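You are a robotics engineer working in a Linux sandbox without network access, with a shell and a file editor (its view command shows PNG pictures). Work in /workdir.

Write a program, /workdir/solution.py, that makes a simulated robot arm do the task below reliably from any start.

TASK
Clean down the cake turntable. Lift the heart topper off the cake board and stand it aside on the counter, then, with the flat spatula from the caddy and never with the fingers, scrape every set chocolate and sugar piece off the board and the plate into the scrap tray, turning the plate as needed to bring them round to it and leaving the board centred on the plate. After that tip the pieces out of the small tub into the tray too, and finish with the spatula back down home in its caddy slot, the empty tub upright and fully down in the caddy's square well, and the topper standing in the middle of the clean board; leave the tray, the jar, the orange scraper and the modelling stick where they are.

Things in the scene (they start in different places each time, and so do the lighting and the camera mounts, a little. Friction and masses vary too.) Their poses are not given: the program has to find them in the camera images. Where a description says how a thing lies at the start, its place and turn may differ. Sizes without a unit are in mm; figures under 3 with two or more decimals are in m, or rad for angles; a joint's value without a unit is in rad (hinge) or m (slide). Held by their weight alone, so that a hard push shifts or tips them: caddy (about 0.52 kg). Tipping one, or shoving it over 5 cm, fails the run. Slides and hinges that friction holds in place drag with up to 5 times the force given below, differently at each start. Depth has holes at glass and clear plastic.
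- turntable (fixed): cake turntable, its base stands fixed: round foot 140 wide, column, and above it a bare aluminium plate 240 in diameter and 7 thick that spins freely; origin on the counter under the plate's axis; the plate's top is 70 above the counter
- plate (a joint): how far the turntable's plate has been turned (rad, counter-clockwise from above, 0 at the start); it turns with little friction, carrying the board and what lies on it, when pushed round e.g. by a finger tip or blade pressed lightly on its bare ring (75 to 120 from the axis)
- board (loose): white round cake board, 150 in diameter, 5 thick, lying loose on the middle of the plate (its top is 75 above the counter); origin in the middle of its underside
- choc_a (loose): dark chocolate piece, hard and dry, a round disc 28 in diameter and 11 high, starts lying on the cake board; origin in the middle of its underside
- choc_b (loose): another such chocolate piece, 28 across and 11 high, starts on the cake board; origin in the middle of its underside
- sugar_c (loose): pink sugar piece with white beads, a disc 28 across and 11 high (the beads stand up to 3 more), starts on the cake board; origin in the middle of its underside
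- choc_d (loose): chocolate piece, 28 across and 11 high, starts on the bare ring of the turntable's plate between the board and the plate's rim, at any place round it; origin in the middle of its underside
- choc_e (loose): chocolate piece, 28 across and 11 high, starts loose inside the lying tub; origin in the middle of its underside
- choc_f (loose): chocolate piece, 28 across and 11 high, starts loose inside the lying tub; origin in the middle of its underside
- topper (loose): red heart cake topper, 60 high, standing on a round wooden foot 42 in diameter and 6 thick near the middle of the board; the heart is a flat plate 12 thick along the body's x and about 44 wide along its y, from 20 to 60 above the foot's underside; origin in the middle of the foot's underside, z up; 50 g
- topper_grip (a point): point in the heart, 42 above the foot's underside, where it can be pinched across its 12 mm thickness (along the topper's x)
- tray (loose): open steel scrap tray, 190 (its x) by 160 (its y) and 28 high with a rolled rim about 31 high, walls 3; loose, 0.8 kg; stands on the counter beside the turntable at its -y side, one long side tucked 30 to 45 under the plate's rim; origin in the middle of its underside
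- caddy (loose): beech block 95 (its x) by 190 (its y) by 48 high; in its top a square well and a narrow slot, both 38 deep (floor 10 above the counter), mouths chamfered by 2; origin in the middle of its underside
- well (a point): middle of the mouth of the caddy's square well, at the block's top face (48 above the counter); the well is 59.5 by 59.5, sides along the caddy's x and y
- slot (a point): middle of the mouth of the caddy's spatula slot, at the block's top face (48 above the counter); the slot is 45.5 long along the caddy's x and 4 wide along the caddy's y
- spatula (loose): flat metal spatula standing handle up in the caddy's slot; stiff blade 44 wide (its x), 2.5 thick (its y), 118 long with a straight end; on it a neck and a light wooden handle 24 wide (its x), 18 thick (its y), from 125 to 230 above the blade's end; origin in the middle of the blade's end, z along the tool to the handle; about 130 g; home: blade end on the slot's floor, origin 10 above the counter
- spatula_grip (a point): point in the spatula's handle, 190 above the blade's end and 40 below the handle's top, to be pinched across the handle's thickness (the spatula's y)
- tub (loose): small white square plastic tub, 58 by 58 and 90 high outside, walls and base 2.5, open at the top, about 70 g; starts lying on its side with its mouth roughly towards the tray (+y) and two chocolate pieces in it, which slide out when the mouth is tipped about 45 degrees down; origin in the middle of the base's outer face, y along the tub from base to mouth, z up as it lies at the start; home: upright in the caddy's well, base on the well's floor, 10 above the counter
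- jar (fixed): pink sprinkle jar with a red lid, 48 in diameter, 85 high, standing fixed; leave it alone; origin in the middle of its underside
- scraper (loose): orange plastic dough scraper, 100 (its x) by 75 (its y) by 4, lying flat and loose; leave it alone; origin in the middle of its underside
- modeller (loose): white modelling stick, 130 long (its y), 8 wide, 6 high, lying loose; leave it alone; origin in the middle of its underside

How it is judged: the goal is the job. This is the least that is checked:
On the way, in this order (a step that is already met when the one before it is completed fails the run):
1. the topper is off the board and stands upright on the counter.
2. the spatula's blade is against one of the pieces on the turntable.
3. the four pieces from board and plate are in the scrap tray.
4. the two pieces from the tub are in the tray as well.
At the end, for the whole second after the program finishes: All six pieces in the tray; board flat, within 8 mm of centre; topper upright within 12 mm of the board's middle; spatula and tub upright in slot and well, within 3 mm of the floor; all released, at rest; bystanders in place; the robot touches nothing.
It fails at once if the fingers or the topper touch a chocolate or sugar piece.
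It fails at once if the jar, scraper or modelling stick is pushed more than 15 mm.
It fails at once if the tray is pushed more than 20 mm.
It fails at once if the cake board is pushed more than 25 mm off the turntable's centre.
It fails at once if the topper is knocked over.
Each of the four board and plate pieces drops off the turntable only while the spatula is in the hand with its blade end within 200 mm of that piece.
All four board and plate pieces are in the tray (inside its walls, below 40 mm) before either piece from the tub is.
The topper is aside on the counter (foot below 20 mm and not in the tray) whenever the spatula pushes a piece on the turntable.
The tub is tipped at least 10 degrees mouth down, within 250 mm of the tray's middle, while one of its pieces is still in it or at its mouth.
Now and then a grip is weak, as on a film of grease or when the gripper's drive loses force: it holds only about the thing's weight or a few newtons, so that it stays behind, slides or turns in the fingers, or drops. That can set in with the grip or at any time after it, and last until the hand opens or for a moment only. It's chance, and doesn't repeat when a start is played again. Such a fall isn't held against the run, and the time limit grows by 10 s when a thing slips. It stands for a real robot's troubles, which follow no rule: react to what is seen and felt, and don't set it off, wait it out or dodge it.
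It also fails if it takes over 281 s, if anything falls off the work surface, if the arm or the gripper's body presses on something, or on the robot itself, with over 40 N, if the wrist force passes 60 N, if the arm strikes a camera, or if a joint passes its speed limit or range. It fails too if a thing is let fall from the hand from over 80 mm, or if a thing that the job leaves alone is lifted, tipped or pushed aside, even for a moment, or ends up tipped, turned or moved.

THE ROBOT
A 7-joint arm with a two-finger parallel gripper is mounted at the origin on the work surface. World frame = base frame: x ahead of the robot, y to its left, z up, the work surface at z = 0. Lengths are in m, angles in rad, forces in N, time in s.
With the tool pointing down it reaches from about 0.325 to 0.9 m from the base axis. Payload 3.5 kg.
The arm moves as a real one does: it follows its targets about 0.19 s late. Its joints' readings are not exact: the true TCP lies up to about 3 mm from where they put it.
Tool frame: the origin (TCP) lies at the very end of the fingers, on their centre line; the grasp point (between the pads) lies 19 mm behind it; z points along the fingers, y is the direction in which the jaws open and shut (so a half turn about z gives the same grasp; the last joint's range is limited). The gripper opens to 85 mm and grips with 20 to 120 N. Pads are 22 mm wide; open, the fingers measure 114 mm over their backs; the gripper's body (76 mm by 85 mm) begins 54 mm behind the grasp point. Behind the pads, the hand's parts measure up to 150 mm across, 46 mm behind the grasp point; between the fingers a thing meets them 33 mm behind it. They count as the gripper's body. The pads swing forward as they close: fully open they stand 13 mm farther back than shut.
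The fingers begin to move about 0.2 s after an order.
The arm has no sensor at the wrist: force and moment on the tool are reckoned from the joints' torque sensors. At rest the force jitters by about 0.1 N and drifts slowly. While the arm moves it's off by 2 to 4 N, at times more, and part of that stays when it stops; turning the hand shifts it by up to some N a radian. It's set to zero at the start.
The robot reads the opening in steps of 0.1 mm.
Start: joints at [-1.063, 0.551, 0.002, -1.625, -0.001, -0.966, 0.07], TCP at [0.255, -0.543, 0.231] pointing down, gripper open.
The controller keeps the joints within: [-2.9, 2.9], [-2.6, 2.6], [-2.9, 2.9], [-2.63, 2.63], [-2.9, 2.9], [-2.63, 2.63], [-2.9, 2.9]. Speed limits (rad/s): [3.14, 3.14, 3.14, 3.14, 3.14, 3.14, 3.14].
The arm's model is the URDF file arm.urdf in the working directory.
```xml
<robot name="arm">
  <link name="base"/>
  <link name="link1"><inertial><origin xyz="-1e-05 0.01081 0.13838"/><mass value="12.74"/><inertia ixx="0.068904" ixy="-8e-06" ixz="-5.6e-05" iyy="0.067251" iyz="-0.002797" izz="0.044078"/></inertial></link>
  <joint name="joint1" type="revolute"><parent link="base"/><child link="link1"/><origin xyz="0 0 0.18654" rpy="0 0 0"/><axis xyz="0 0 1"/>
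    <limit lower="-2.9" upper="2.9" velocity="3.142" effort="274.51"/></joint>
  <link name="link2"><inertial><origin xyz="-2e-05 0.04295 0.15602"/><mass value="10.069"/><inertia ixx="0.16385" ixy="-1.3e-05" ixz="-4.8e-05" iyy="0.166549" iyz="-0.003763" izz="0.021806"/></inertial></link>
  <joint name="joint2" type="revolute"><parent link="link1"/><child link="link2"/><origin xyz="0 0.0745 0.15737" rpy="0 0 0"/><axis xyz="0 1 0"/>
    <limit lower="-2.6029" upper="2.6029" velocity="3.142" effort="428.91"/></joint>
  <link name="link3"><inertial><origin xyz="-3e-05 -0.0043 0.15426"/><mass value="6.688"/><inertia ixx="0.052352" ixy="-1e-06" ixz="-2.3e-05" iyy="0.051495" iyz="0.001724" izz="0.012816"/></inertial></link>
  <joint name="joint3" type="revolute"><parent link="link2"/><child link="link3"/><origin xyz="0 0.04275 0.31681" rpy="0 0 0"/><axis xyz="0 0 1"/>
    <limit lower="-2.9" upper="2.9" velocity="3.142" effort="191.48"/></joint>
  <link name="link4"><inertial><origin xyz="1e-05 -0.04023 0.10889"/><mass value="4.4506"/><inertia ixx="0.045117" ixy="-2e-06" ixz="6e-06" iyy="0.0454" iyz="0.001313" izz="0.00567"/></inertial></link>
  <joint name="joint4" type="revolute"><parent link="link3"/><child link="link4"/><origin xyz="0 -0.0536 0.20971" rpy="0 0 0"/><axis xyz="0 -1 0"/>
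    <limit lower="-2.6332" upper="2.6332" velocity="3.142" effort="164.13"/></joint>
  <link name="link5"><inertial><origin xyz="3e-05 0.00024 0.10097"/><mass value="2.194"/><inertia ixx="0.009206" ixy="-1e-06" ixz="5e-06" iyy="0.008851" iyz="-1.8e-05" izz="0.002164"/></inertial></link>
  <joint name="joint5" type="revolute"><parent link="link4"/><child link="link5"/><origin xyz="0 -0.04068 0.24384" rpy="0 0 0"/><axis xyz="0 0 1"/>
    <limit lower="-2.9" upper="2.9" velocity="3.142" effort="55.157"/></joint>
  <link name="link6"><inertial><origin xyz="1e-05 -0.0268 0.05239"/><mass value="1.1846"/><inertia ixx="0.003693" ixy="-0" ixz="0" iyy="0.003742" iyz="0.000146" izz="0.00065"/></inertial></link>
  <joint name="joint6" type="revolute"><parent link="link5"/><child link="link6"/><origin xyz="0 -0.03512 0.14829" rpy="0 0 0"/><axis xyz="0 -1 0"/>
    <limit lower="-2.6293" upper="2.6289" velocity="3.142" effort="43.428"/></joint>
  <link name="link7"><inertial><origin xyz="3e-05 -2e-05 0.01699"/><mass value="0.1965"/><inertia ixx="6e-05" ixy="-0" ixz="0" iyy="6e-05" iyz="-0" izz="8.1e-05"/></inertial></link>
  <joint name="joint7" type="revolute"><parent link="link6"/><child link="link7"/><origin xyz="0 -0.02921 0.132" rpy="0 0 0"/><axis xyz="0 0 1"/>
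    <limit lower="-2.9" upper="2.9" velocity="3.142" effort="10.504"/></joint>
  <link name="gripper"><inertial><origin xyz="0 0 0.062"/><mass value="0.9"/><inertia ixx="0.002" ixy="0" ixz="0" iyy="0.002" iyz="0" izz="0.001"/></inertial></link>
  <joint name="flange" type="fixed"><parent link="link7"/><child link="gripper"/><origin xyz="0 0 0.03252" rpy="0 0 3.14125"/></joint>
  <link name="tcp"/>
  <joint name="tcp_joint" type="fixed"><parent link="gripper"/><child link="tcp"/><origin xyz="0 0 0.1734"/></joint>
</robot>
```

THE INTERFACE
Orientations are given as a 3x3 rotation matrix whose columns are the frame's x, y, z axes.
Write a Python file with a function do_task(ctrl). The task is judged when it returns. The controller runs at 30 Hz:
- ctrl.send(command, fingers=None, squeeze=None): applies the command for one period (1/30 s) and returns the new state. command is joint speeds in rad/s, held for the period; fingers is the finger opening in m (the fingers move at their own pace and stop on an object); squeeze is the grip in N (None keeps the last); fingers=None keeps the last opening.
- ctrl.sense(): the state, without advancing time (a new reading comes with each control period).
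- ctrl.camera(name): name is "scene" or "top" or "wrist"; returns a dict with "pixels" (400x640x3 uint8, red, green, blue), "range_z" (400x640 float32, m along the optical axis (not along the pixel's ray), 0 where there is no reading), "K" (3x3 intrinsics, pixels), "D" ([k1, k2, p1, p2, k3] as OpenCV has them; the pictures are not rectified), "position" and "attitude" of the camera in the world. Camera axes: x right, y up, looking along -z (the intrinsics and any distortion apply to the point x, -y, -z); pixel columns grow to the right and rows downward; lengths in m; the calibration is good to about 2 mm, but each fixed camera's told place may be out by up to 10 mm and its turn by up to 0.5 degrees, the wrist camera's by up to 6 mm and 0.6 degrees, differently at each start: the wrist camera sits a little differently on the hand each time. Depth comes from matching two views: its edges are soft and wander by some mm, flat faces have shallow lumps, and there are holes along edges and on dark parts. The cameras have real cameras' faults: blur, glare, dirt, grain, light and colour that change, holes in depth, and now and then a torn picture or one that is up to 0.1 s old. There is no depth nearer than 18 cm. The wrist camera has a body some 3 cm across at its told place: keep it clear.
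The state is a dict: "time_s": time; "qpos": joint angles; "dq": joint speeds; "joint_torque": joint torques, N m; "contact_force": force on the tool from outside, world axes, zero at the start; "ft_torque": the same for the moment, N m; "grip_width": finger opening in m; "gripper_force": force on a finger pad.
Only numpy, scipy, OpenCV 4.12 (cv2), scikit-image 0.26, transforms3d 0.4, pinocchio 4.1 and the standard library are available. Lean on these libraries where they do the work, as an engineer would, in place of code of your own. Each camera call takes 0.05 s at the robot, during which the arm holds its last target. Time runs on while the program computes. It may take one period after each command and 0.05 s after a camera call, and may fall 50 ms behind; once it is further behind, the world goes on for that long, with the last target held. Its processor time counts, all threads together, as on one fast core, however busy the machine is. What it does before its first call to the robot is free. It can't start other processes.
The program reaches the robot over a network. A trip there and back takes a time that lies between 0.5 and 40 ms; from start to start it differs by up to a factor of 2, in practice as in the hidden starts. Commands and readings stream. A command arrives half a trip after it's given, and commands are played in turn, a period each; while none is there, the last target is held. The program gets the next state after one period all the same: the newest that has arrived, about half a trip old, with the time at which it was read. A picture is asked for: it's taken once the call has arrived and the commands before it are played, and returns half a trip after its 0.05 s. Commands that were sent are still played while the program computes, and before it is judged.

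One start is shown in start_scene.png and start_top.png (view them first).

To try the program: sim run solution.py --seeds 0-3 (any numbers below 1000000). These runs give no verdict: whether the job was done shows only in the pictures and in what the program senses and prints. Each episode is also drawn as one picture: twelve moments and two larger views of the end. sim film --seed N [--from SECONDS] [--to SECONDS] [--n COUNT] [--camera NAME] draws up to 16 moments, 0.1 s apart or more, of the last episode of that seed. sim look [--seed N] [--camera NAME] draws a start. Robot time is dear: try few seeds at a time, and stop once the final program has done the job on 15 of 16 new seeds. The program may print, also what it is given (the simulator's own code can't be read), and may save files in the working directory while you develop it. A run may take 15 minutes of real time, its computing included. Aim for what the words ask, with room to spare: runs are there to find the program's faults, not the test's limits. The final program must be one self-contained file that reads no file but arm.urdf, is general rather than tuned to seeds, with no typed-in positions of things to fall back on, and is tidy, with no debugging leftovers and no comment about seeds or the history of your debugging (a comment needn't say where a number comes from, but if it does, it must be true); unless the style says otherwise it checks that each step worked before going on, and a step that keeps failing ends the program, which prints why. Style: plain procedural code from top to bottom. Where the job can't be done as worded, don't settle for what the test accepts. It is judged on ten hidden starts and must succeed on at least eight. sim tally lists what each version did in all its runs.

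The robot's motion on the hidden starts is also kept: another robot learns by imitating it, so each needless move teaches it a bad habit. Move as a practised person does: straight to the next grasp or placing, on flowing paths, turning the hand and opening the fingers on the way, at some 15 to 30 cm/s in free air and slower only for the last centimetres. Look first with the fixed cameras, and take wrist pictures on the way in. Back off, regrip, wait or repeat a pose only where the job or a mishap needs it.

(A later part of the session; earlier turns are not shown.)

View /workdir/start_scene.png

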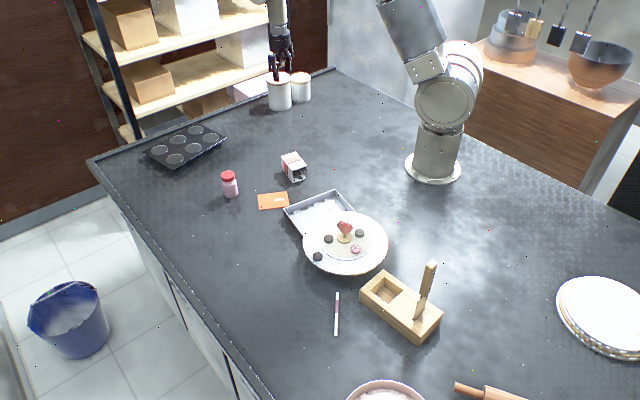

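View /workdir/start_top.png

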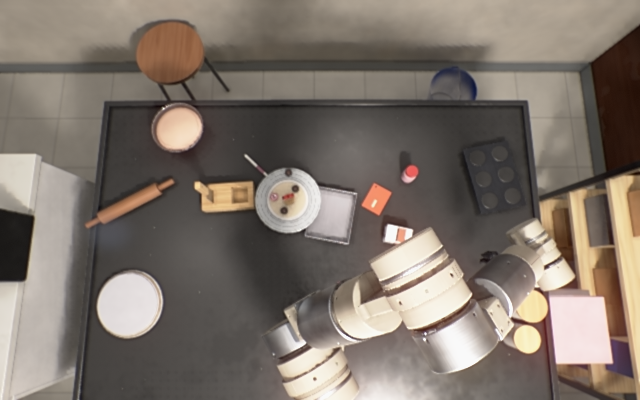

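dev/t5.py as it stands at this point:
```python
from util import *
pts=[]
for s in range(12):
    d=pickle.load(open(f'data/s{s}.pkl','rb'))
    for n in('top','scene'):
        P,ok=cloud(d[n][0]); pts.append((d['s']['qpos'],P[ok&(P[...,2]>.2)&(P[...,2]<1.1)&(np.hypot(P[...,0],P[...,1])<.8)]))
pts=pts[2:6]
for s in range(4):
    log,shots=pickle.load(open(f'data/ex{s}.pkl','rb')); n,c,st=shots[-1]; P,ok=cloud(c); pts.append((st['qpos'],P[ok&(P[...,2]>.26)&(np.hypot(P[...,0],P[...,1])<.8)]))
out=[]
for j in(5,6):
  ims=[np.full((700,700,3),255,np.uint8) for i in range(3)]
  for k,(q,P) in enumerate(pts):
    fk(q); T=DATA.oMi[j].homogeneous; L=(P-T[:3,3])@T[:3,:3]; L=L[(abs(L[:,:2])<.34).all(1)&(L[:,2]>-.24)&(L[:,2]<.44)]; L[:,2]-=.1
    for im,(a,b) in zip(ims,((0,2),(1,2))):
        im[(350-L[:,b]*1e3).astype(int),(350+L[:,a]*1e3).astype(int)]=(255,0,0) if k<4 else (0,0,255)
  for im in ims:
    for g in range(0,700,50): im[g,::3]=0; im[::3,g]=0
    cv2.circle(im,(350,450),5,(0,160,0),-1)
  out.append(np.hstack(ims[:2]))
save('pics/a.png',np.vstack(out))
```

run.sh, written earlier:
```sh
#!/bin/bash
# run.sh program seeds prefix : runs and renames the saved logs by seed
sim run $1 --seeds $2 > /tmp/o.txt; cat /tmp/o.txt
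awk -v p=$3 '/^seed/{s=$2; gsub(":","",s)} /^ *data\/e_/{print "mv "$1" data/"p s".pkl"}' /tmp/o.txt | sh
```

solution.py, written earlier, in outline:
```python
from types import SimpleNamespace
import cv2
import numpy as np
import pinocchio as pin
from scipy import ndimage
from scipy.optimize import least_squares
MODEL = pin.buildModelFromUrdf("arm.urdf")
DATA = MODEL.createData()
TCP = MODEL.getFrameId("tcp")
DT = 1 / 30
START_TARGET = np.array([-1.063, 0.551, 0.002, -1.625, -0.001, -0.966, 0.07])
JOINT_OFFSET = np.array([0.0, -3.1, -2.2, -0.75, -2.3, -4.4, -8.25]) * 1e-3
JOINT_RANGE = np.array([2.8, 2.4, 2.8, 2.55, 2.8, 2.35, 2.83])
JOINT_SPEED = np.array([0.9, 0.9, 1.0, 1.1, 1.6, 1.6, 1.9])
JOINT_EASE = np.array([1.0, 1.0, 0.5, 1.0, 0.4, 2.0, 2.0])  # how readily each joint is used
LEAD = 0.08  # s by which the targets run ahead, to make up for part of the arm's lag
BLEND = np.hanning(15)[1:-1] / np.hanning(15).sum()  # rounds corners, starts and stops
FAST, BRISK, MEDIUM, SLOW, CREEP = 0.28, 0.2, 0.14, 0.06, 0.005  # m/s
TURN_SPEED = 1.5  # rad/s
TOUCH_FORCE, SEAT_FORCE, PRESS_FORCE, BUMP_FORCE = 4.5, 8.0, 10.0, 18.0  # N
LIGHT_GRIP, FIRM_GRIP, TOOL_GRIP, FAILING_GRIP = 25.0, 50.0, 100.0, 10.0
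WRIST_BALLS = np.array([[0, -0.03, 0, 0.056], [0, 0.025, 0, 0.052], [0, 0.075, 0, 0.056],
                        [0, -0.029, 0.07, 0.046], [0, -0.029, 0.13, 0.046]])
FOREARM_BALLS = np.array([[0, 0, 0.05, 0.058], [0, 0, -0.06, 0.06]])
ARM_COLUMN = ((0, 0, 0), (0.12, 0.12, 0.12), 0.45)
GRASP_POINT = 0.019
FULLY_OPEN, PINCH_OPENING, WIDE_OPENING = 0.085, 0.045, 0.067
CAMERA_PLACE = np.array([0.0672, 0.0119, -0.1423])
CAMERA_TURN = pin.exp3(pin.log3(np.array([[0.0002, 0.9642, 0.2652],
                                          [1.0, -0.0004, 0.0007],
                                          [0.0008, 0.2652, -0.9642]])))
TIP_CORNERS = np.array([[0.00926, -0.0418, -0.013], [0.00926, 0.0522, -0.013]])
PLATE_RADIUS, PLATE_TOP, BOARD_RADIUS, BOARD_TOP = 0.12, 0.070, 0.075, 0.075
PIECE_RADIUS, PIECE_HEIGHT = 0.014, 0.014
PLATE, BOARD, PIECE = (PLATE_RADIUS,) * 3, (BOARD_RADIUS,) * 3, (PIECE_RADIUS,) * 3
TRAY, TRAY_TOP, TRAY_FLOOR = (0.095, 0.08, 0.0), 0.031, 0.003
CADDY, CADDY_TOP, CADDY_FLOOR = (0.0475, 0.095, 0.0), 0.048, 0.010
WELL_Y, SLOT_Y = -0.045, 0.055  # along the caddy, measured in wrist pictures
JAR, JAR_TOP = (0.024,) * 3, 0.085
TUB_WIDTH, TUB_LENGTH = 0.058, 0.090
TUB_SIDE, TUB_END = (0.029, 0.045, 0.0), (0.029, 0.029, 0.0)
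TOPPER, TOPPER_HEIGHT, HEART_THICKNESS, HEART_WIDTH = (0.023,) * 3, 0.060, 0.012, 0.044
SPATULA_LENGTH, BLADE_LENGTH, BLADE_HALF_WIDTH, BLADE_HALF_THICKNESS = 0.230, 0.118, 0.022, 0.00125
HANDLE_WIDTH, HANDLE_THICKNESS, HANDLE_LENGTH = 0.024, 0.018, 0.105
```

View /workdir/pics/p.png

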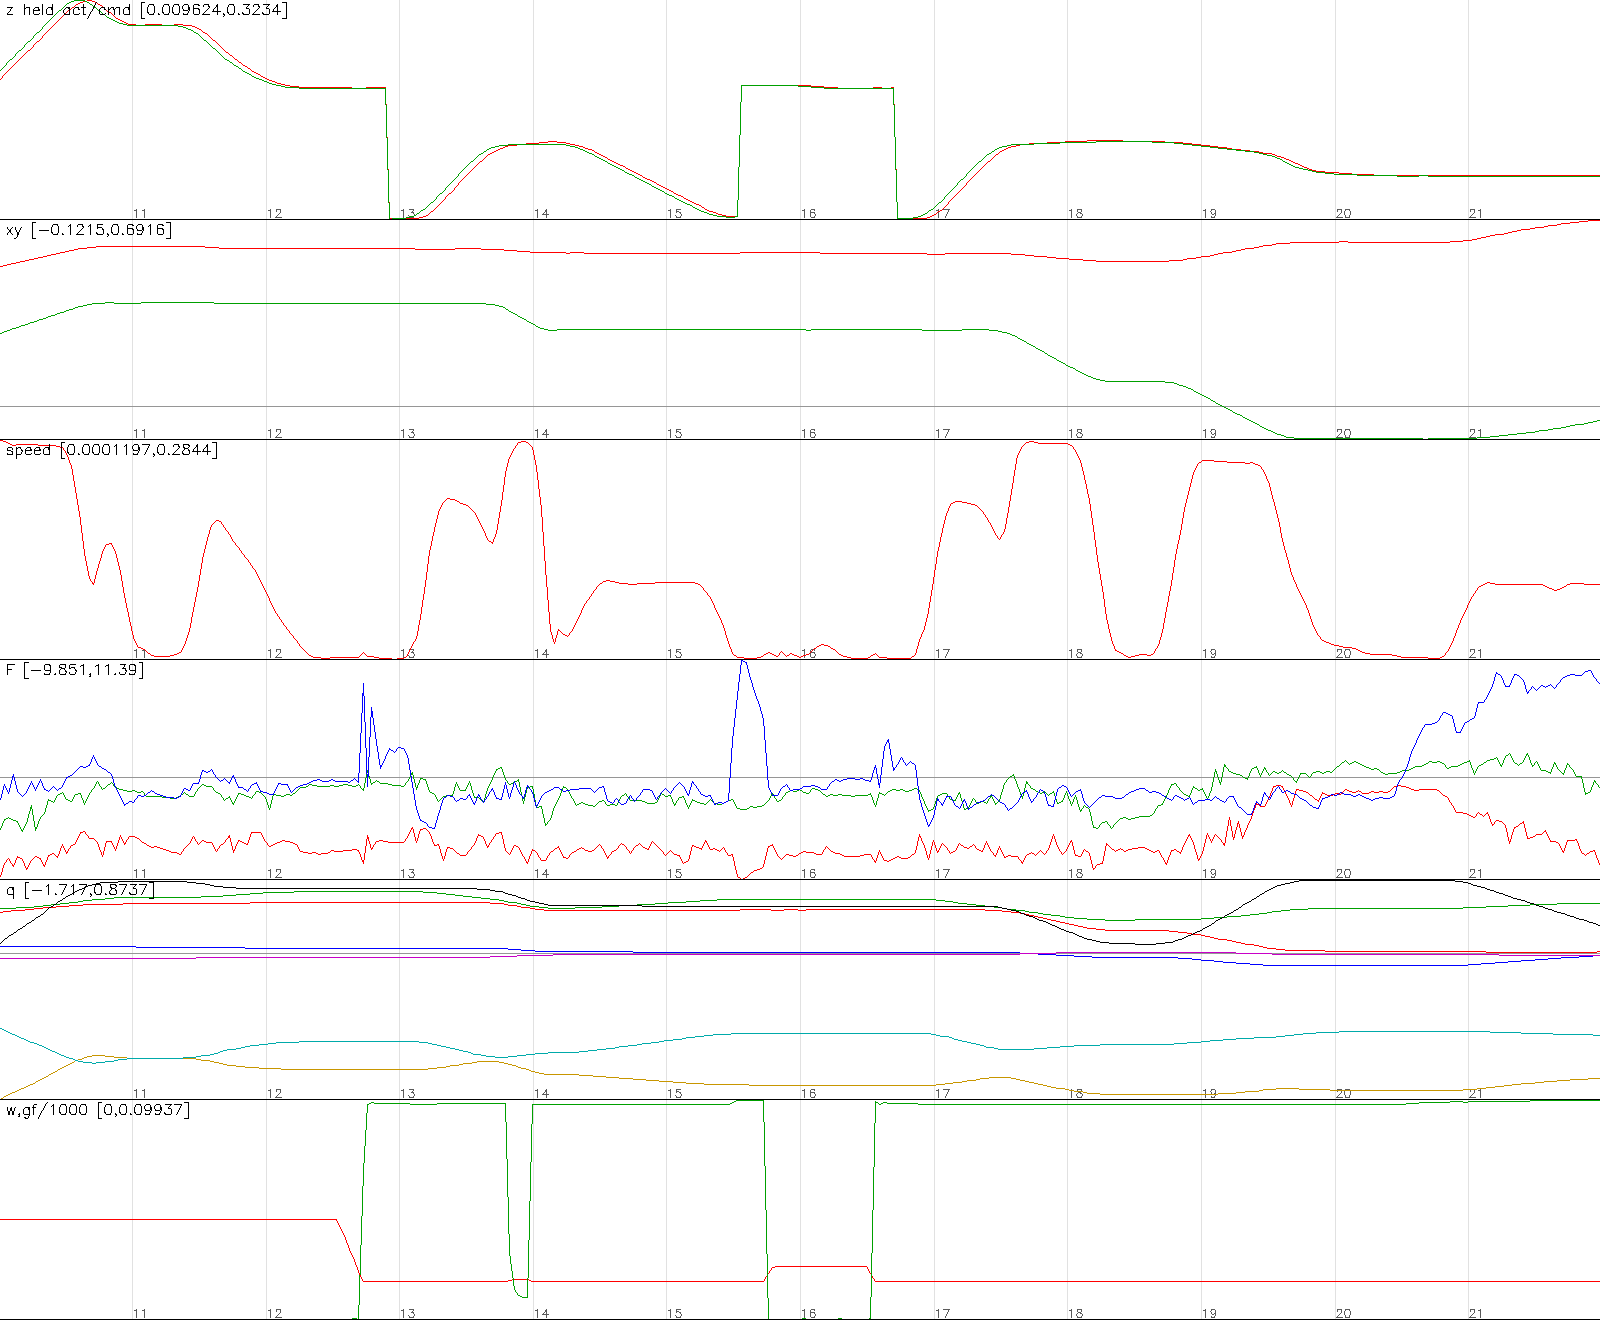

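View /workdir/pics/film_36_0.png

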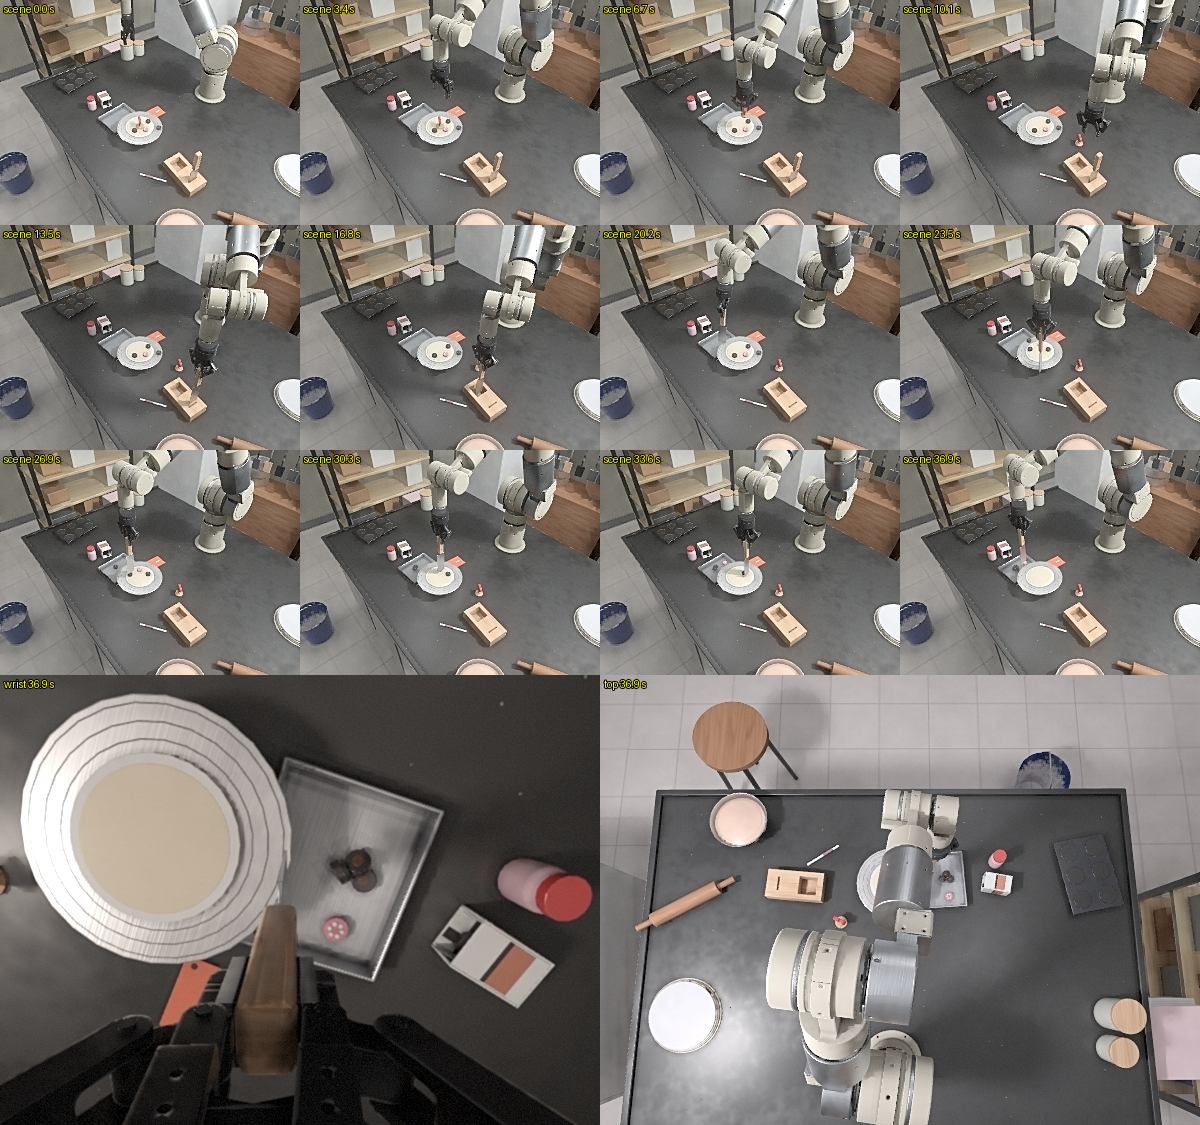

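```bash
cd /workdir && time dev/run.sh dev/logged.py 0-3 r
```

```text
seed 0: ran (66.98 s, 1.63 s of it while the program computed)
  peaks (forces smoothed over 0.04 s; joint_speed as a share of its limit): {'wrist_N': 13.98, 'joint_speed': 0.54}
  printed:
    At 13.2 s the grip on the spatula went slack.
    Done after 65.6 s.
    data/e_1799222526427926.pkl
seed 1: ran (62.55 s, 0.98 s of it while the program computed)
  peaks (forces smoothed over 0.04 s; joint_speed as a share of its limit): {'wrist_N': 14.55, 'joint_speed': 0.51}
  printed:
    At 36.9 s the spatula didn't go into its slot.
    At 60.9 s the arm can't reach where it has to go.
    At 60.9 s the arm can't reach where it has to go.
    At 60.9 s the arm can't reach where it has to go.
    At 60.9 s the arm can't reach where it has to go.
    At 60.9 s the arm can't reach where it has to go.
    Stopped: 'empty and stow tub' went wrong 5 times.
    data/e_1799222527289970.pkl
seed 2: ran (61.84 s, 0.72 s of it while the program computed)
  peaks (forces smoothed over 0.04 s; joint_speed as a share of its limit): {'wrist_N': 13.92, 'joint_speed': 0.6}
  printed:
    Done after 60.4 s.
    data/e_1799222514734824.pkl
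seed 3: ran (65.29 s, 0.68 s of it while the program computed)
  peaks (forces smoothed over 0.04 s; joint_speed as a share of its limit): {'wrist_N': 15.09, 'joint_speed': 0.6}
  printed:
    Done after 63.9 s.
    data/e_1799222522581167.pkl
seed 0 drawn, picture: /workdir/pics/film_40_0.png
seed 1 drawn, picture: /workdir/pics/film_40_1.png
seed 2 drawn, picture: /workdir/pics/film_40_2.png
seed 3 drawn, picture: /workdir/pics/film_40_3.png
4 run

real	1m8.552s
user	0m0.049s
sys	0m0.017s
```

View /workdir/pics/film_40_0.png

```bash
cd /workdir && cat dev/pl.py; python3 dev/pl.py r1 32 62
```

View /workdir/pics/p.png

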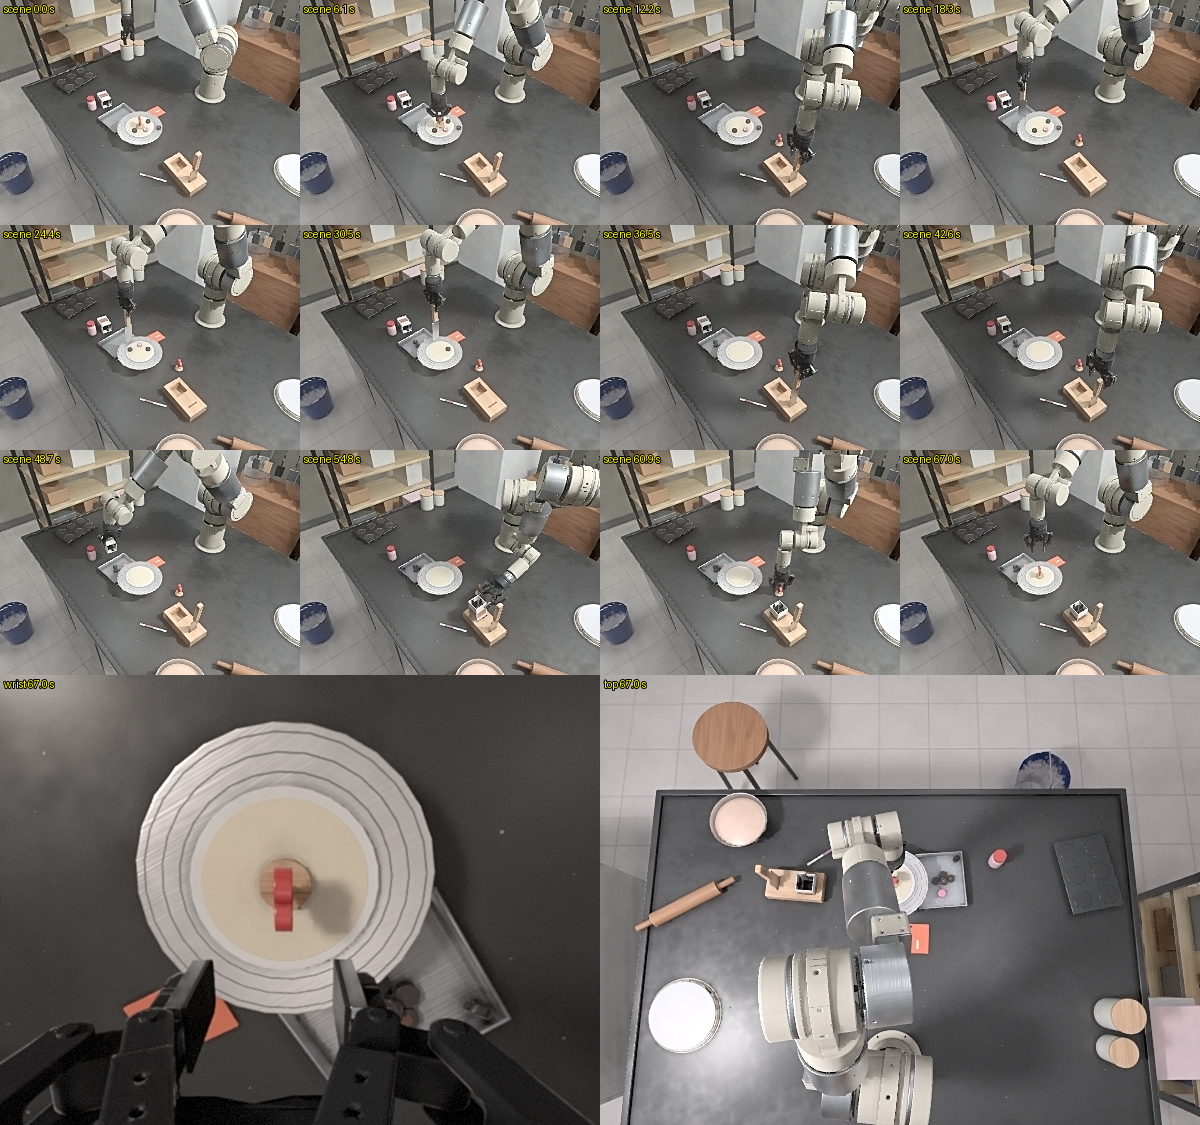

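```text
from util import *
import sys
log,shots,mount=pickle.load(open(f'data/{sys.argv[1]}.pkl','rb'))
t0,t1=(float(sys.argv[2]),float(sys.argv[3])) if len(sys.argv)>2 else (0,1e3)
log=[l for l in log if t0<=l[1]['time_s']<=t1]
OFF=np.array([0.0, -3.1, -2.2, -0.75, -2.3, -4.4, -8.25])*1e-3
t=[l[1]['time_s'] for l in log]
A=np.array([(fk(l[1]['qpos']+OFF)@np.linalg.inv(l[3]))[:3,3] for l in log]); C=np.array([(fk(l[0])@np.linalg.inv(l[3]))[:3,3] for l in log])
T=np.array([fk(l[1]['qpos']+OFF)[:3,3] for l in log]); v=np.linalg.norm(np.gradient(T,np.array(t),axis=0),axis=1)
zc=(float(sys.argv[4]),float(sys.argv[5])) if len(sys.argv)>4 else (-1,1)
plot([('z held act/cmd',t,np.clip(np.c_[A[:,2],C[:,2]],*zc)),('xy',t,A[:,:2]),('speed',t,v),('F',t,[l[1]['contact_force'] for l in log]),('q',t,[l[1]['qpos'] for l in log]),('w,gf/1000',t,[[l[1]['grip_width'],l[1]['gripper_force']/1e3] for l in log])])
if len(sys.argv)==4 and t1-t0<3:
  for l,a,c in zip(log,A,C): print(round(l[1]['time_s'],2),a,c,l[1]['contact_force'].round(1),l[1]['grip_width'],l[4][:4])
```

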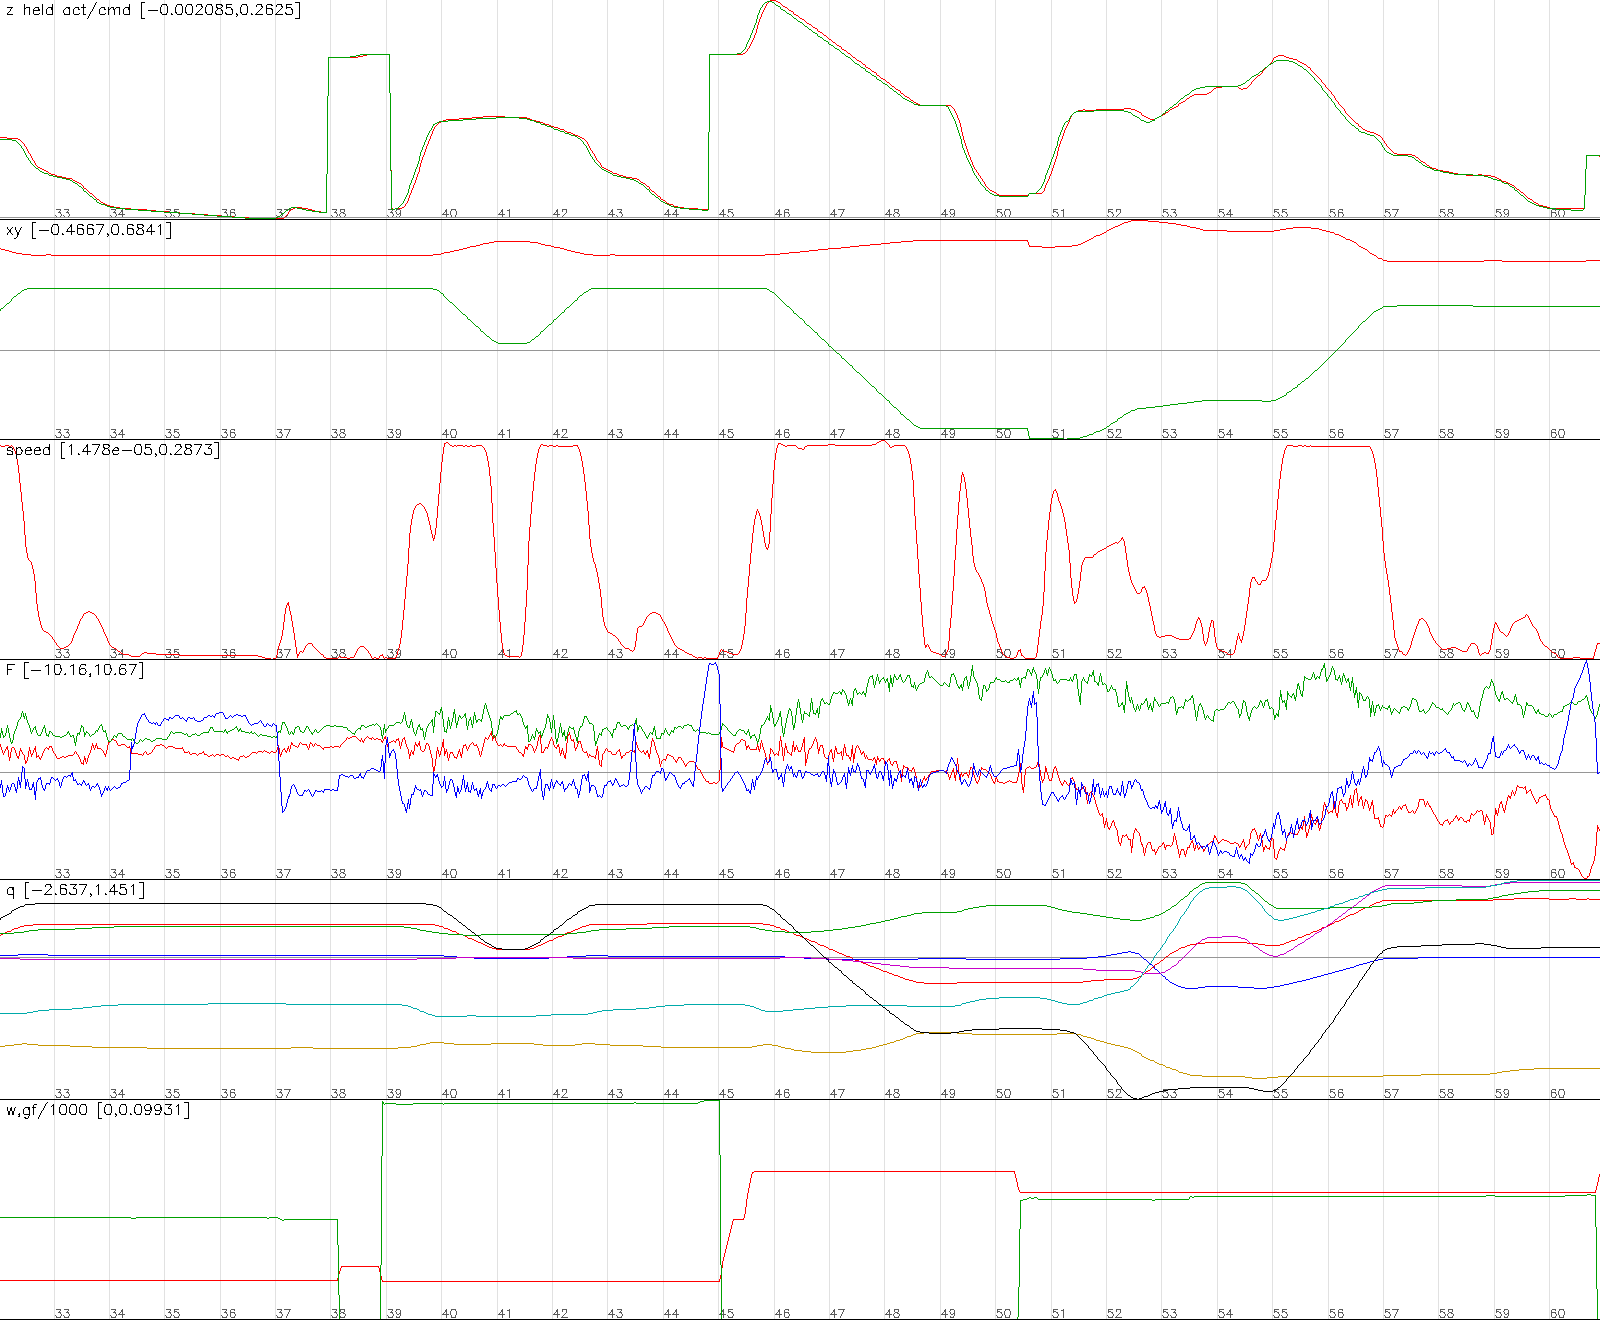

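```bash
cd /workdir && cat > dev/gf.py <<'E'
from util import *
import sys
for n in sys.argv[1:]:
    log,shots,mount=pickle.load(open(f'data/{n}.pkl','rb'))
    last=None;out=[]
    for l in log:
        g=l[1]['gripper_force']
        if last is None or abs(g-last)>8: out.append(f"{l[1]['time_s']:.1f}:{g:.0f}"); last=g
    print(n,' '.join(out))
E
python3 dev/gf.py r0 r1 r2 r3; python3 dev/pl.py r1 10 33; cat dev/util.py | head -30
```

View /workdir/pics/p.png

View /workdir/pics/film_40_1.png

```text
r0 0.6:0 5.7:27 8.8:0 12.7:67 12.8:97 13.0:54 13.0:17 13.1:8 13.2:31 13.9:0 14.7:99 34.4:76 34.4:36 34.5:28 41.0:0 47.4:54 56.4:0 61.4:28 64.2:0
r1 0.6:0 5.3:8 5.4:26 8.5:0 12.5:67 12.5:97 30.6:59 30.6:49 38.2:0 38.9:99 45.0:0 50.4:54 60.9:0
r2 0.6:0 5.4:28 8.5:0 12.5:67 12.5:97 35.1:0 40.2:53 50.5:0 56.2:26 59.0:0
r3 0.6:0 5.7:27 8.8:0 12.8:67 12.8:97 37.5:0 43.4:54 54.6:0 59.7:26 62.5:0
import numpy as np, cv2, pickle
def cloud(c):
    h,w=c['range_z'].shape
    u,v=np.meshgrid(np.arange(w),np.arange(h))
    n=cv2.undistortPoints(np.stack([u,v],-1).reshape(-1,1,2).astype(np.float64),c['K'],c['D']).reshape(h,w,2)
    r=np.dstack([n[...,0],-n[...,1],-np.ones((h,w))])@c['attitude'].T
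    return c['position']+r*c['range_z'][...,None], c['range_z']>0
def project(c,P):
    p=(np.asarray(P,float).reshape(-1,3)-c['position'])@c['attitude']*[1,-1,-1]
    return cv2.projectPoints(p,np.zeros(3),np.zeros(3),c['K'],c['D'])[0].reshape(-1,2)
def ortho(c,z,x0,x1,y0,y1,res):
    xs=np.arange(x1,x0,-res); ys=np.arange(y1,y0,-res)
    X,Y=np.meshgrid(xs,ys,indexing='ij')
    uv=project(c,np.dstack([X,Y,np.full_like(X,z)])).reshape(*X.shape,2).astype(np.float32)
    return cv2.remap(c['pixels'],uv[...,0],uv[...,1],cv2.INTER_CUBIC), uv
def save(fn,im): cv2.imwrite(fn,im[...,::-1])
import pinocchio as pin
np.set_printoptions(precision=4,suppress=True,linewidth=200)
M=pin.buildModelFromUrdf('arm.urdf'); DATA=M.createData(); F=M.getFrameId('tcp')
def fk(q):
    pin.framesForwardKinematics(M,DATA,np.array(q)); return DATA.oMf[F].homogeneous.copy()
def plot(series,fn='pics/p.png',W=1600,h=220):
    out=[]
    for name,t,Y in series:
        Y=np.array(Y,float).reshape(len(t),-1); t=np.array(t); im=np.full((h,W,3),255,np.uint8); lo,hi=np.nanmin(Y),np.nanmax(Y)+1e-9
        X=(t-t[0])/(t[-1]-t[0])*(W-1)
        for s in np.arange(np.ceil(t[0]),t[-1],max(1,int((t[-1]-t[0])/25))):
            x=int((s-t[0])/(t[-1]-t[0])*(W-1)); cv2.line(im,(x,0),(x,h),(225,225,225)); cv2.putText(im,'%d'%s,(x,h-3),0,.4,(90,90,90))
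        y0=int((hi)/(hi-lo)*(h-1)); cv2.line(im,(0,y0),(W,y0),(150,150,150))
        for k in range(Y.shape[1]):
```

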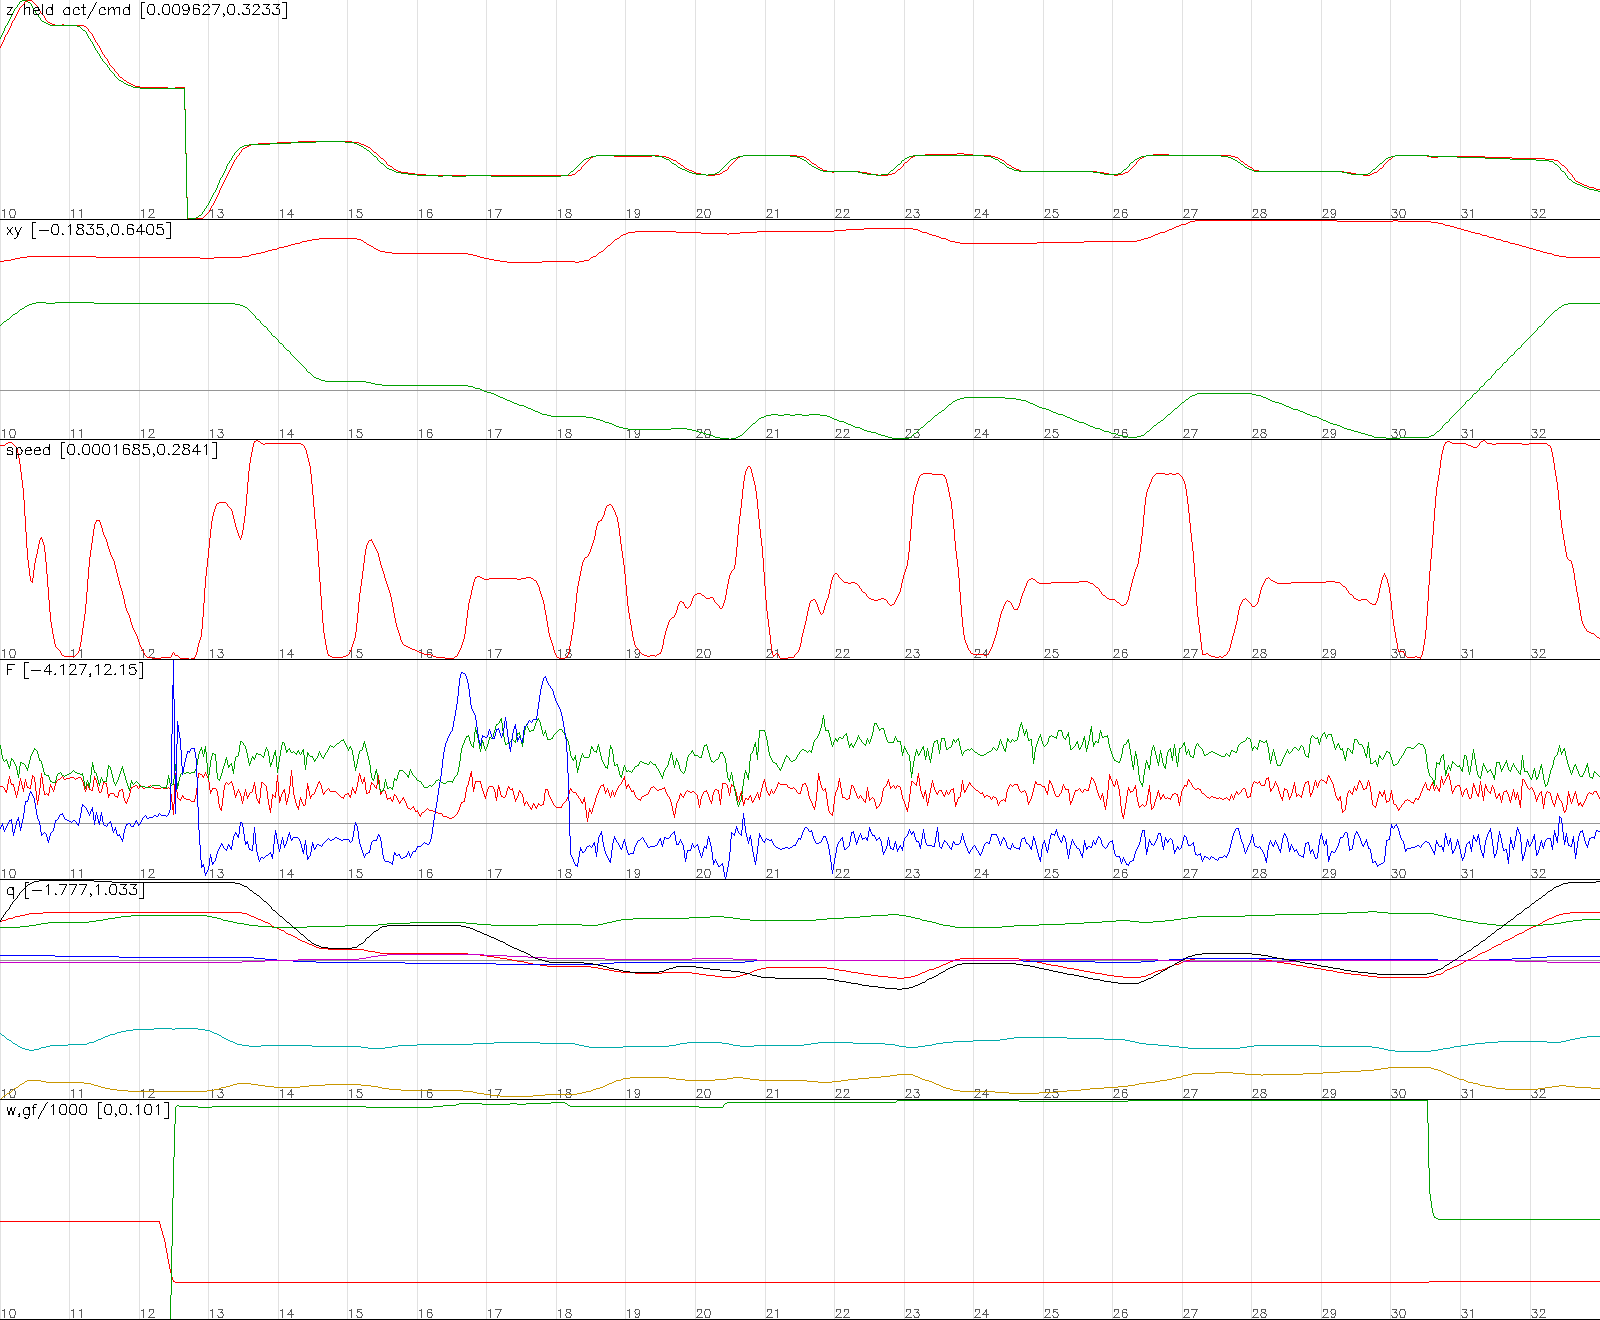

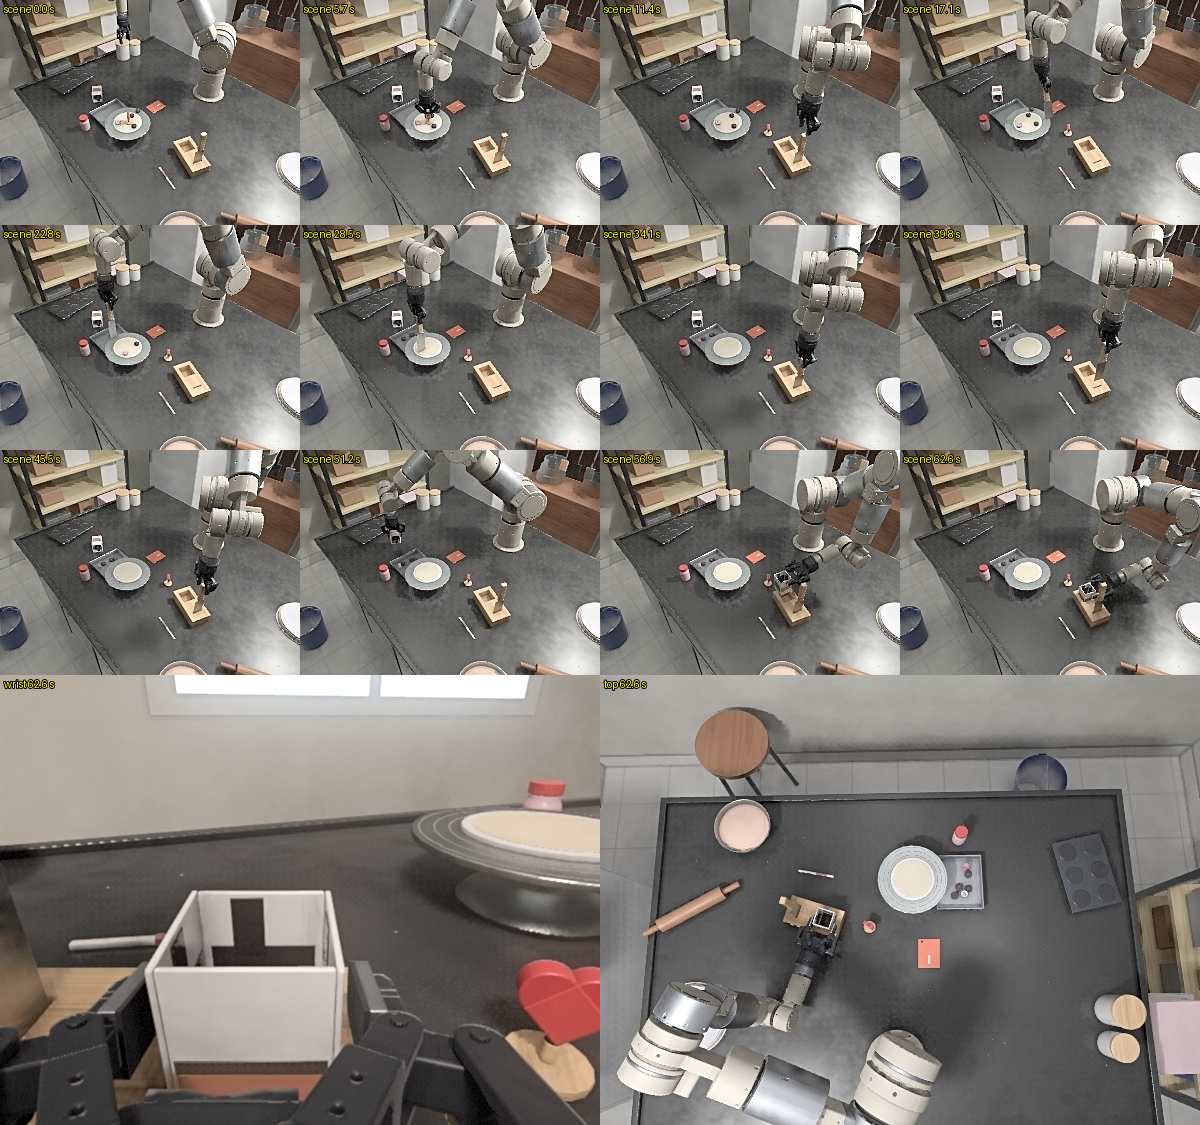

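```bash
cd /workdir && cat > dev/t5.py <<'E'
import sys,pickle,time; sys.path.insert(0,'.')
import solution as S
from solution import *
np.set_printoptions(precision=3,suppress=True,linewidth=200)
for n in ('r0','r1','r2','r3'):
    log,shots,mount=pickle.load(open(f'data/{n}.pkl','rb'))
    w=[s for s in shots if 'check_tub' in s[6]][-1][5]
    vars(world).update(w)
    print(n,'plate',world.plate,'tray',world.tray,'caddy',world.caddy,'park',world.parking,'tub',world.tub[:3,3],bearing(world.tub[:2,1]),'jar',world.obstacles['jar'][0])
    q=[l for l in log if l[2]=='tub'][-1][0]; print(q)
    home=tub_home(0)
    note("tub", np.r_[home[:2, 3], world.caddy[2]], TUB_END, CADDY_FLOOR + TUB_LENGTH)
    yaw=bearing(spatula_home()[:2, 0])
    for dy in (0,1.57,-1.57,3.14):
        over = hand_down(home[:2, 3] - 0.04 * heading(yaw+dy), 0.27, yaw+dy)
        p,pr=transfer(q, over, hand_balls(WIDE_OPENING), least_rise=0.06)
        print(dy,pr,p and (p.duration,p.end), [x for x in postures(over)] if p is None else '')
E
python3 dev/t5.py; cat dev/t3.py | head -30
```

```text
r0 plate [ 0.579 -0.005  0.   ] tray [ 0.598 -0.17   0.061] caddy [0.579 0.327 6.2  ] park [0.456 0.173] tub [ 0.575 -0.404  0.029] 1.3911101325633732 jar [ 0.667 -0.365 -0.   ]
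[ 0.787  1.16  -0.075 -2.328 -2.375 -1.462  0.301]
0 2.0413530046011 (np.float64(2.0413530046011), array([ 0.17 ,  0.43 ,  0.557, -1.73 , -0.256, -1.054,  0.898])) 
1.57 1.7753144686016618 (np.float64(1.7753144686016618), array([ 0.192,  0.47 ,  0.408, -1.645, -0.207, -1.07 , -0.826])) 
-1.57 1.9621699131277148 (np.float64(1.9621699131277148), array([ 0.142,  0.522,  0.663, -1.599, -0.344, -1.14 ,  2.539])) 
3.14 2.013247089372997 (np.float64(2.013247089372997), array([ 0.11 ,  0.548,  0.598, -1.538, -0.326, -1.157, -2.284])) 
r1 plate [ 0.599 -0.067 -0.   ] tray [ 0.596 -0.232  0.001] caddy [0.481 0.274 5.959] park [0.447 0.086] tub [ 0.543 -0.465  0.029] 1.0110800127068373 jar [ 0.764 -0.237  0.   ]
[ 1.096  1.254  0.011 -2.067  1.399  1.44   0.178]
0 inf None [array([ 0.612,  0.344, -0.016, -1.86 ,  0.007, -0.937,  0.919]), array([ 1.037,  0.6  , -0.683, -1.674,  0.43 , -1.023,  0.537])]
1.57 2.2311959627927243 (np.float64(2.2311959627927243), array([ 0.999,  0.721, -0.886, -1.626,  0.613, -1.095, -1.302])) 
-1.57 5.83022130201568 (np.float64(5.83022130201568), array([ 0.838,  0.632, -0.744, -1.661, -2.659,  1.04 , -1.307])) 
3.14 5.797173151246475 (np.float64(5.797173151246475), array([ 0.739,  0.637, -0.753, -1.661, -2.651,  1.042,  0.157])) 
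r2 plate [ 0.574  0.013 -0.   ] tray [ 0.64  -0.136  0.37 ] caddy [0.371 0.288 6.131] park [0.371 0.095] tub [ 0.441 -0.353  0.029] 1.634113101856293 jar [ 0.651 -0.341 -0.   ]
[ 0.154  1.272  0.306 -1.285  0.338 -1.862 -2.667]
0 2.7439798769792296 (np.float64(2.7439798769792296), array([ 0.92 ,  0.257, -0.198, -2.011,  0.065, -0.88 ,  0.84 ])) 
1.57 1.3454943945156557 (np.float64(1.3454943945156557), array([ 0.701,  0.234, -0.099, -2.031,  0.03 , -0.878, -0.832])) 
-1.57 3.3528067668484782 (np.float64(3.3528067668484782), array([ 0.4  ,  0.212,  0.42 , -2.047, -0.109, -0.904,  2.602])) 
3.14 1.3051971936141806 (np.float64(1.3051971936141806), array([ 0.671,  0.317, -0.066, -1.907,  0.026, -0.918, -2.395])) 
r3 plate [0.511 0.047 0.   ] tray [ 0.538 -0.113  0.142] caddy [0.51  0.344 6.028] park [0.354 0.195] tub [ 0.454 -0.455  0.029] -3.1383313302654385 jar [ 0.626 -0.298  0.   ]
[ 0.168  1.452  0.384 -0.693  0.442 -2.176 -2.392]
0 2.1494306164620482 (np.float64(2.1494306164620482), array([ 0.285,  0.347,  0.519, -1.857, -0.203, -0.99 ,  1.146])) 
1.57 1.431859098900168 (np.float64(1.431859098900168), array([ 0.123,  0.338,  0.598, -1.881, -0.225, -0.99 , -0.495])) 
-1.57 3.4616837820842905 (np.float64(3.4616837820842905), array([ 0.293,  0.442,  0.527, -1.707, -0.249, -1.06 ,  2.726])) 
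3.14 1.2616615205385553 (np.float64(1.2616615205385553), array([ 0.656,  0.574, -0.15 , -1.498,  0.092, -1.077, -2.398])) 
import sys,pickle,time
exec(''.join(open('parts/'+f).read() for f in('1_head.py','2_move.py','tubplan.py')))
np.set_printoptions(precision=2,suppress=True,linewidth=200)
# tt, tray dir, caddy, tub, jar
L=[((.578,-.005),0,(.58,.328,-.09),(.583,-.36,-10),(.667,-.363)),((.6,-.067),0,(.481,.274,-.32),(.567,-.427,-32),(.76,-.24)),((.574,.013),22,(.371,.288,-.15),(.438,-.308,3),(.65,-.34)),
((.512,.047),8,(.51,.344,-.25),(.408,-.456,90),(.625,-.297)),((.537,.138),25,(.445,.45,0),(.367,-.413,120),(.64,-.29)),((.665,-.045),0,(.445,.205,-.15),(.495,-.243,90),(.565,-.365)),
((.588,-.028),8,(.525,.245,-.15),(.41,-.272,90),(.615,-.365)),((.62,-.045),-28,(.475,.305,0),(.448,-.383,110),(.672,-.338)),((.5,-.03),-17,(.403,.335,-.33),(.542,-.39,90),(.608,-.28)),
((.61,.03),12,(.482,.355,-.3),(.54,-.368,50),(.657,-.297)),((.645,.017),-3,(.465,.29,0),(.425,-.3,35),(.642,-.323)),((.598,.017),18,(.388,.3,-.35),(.497,-.413,60),(.628,-.333))]
def layout(l):
    tt,d,cad,tub,jar=l; d=np.radians(d)
    world.plate=np.r_[tt,0]; world.tray=np.r_[tt+0.1625*heading(d-np.pi/2),d]; world.caddy=np.array(cad)
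    world.obstacles=dict(plate=(world.plate,PLATE,.075),tray=(world.tray,TRAY,TRAY_TOP),caddy=(world.caddy,CADDY,.048),jar=((*jar,0),JAR,.085),spat=((*(cad[:2]+SLOT_Y*heading(cad[2]+np.pi/2)),cad[2]),(.022,.012,0),.24))
if __name__=='__main__':
 for k,l in enumerate(L):
  layout(l); tub=l[3]
  for yaw in ([tub[2]] if abs(tub[2])<45 else [tub[2],tub[2]-180]):
    T=standing(tub[:2],.029,np.radians(yaw))@shift(y=-.045); line=f'{k:2d} yaw {yaw:4d}'
    for lean,cs in[(a,b) for b in(1,-1) for a in(8,15,24)]:
        t=time.time(); g=tub_grasp(np.radians(lean),cs); q0=plan([(hand_down((.5,0),.35,0),FAST)],start=START_TARGET).joints[-1]
        p=plan([(raised(T,.15),FAST)],g,q0)
        if p is None: line+=' |'+'nohover'.ljust(25); continue
        p2=plan([(T,FAST)],g,p.joints[-1]); 
        if p2 is None: line+=' |'+'nograsp'.ljust(25); continue
        c0=clearance(p2,hand_balls(TUB_OPENING),obstacles_except())
        up=plan([(raised(T,.1),FAST)],g,p2.joints[-1]); pour,c1=plan_pour(up.joints[-1],g)
        if pour is None: line+=' |'+'nopour'.ljust(25); continue
        st,home,c2=plan_stow(pour.joints[-1],g); a=(tool_pose(pour.joints[-1]))[:3,2]
        line+=f' |{c0*1e3:3.0f} {p.times[-1]:3.1f} {c1:3.1f}@{np.degrees(bearing(-a)):4.0f} {c2:3.1f}@{np.nan if st is None else np.degrees(bearing(home[:3,2])):4.0f}'
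    print(line)
```

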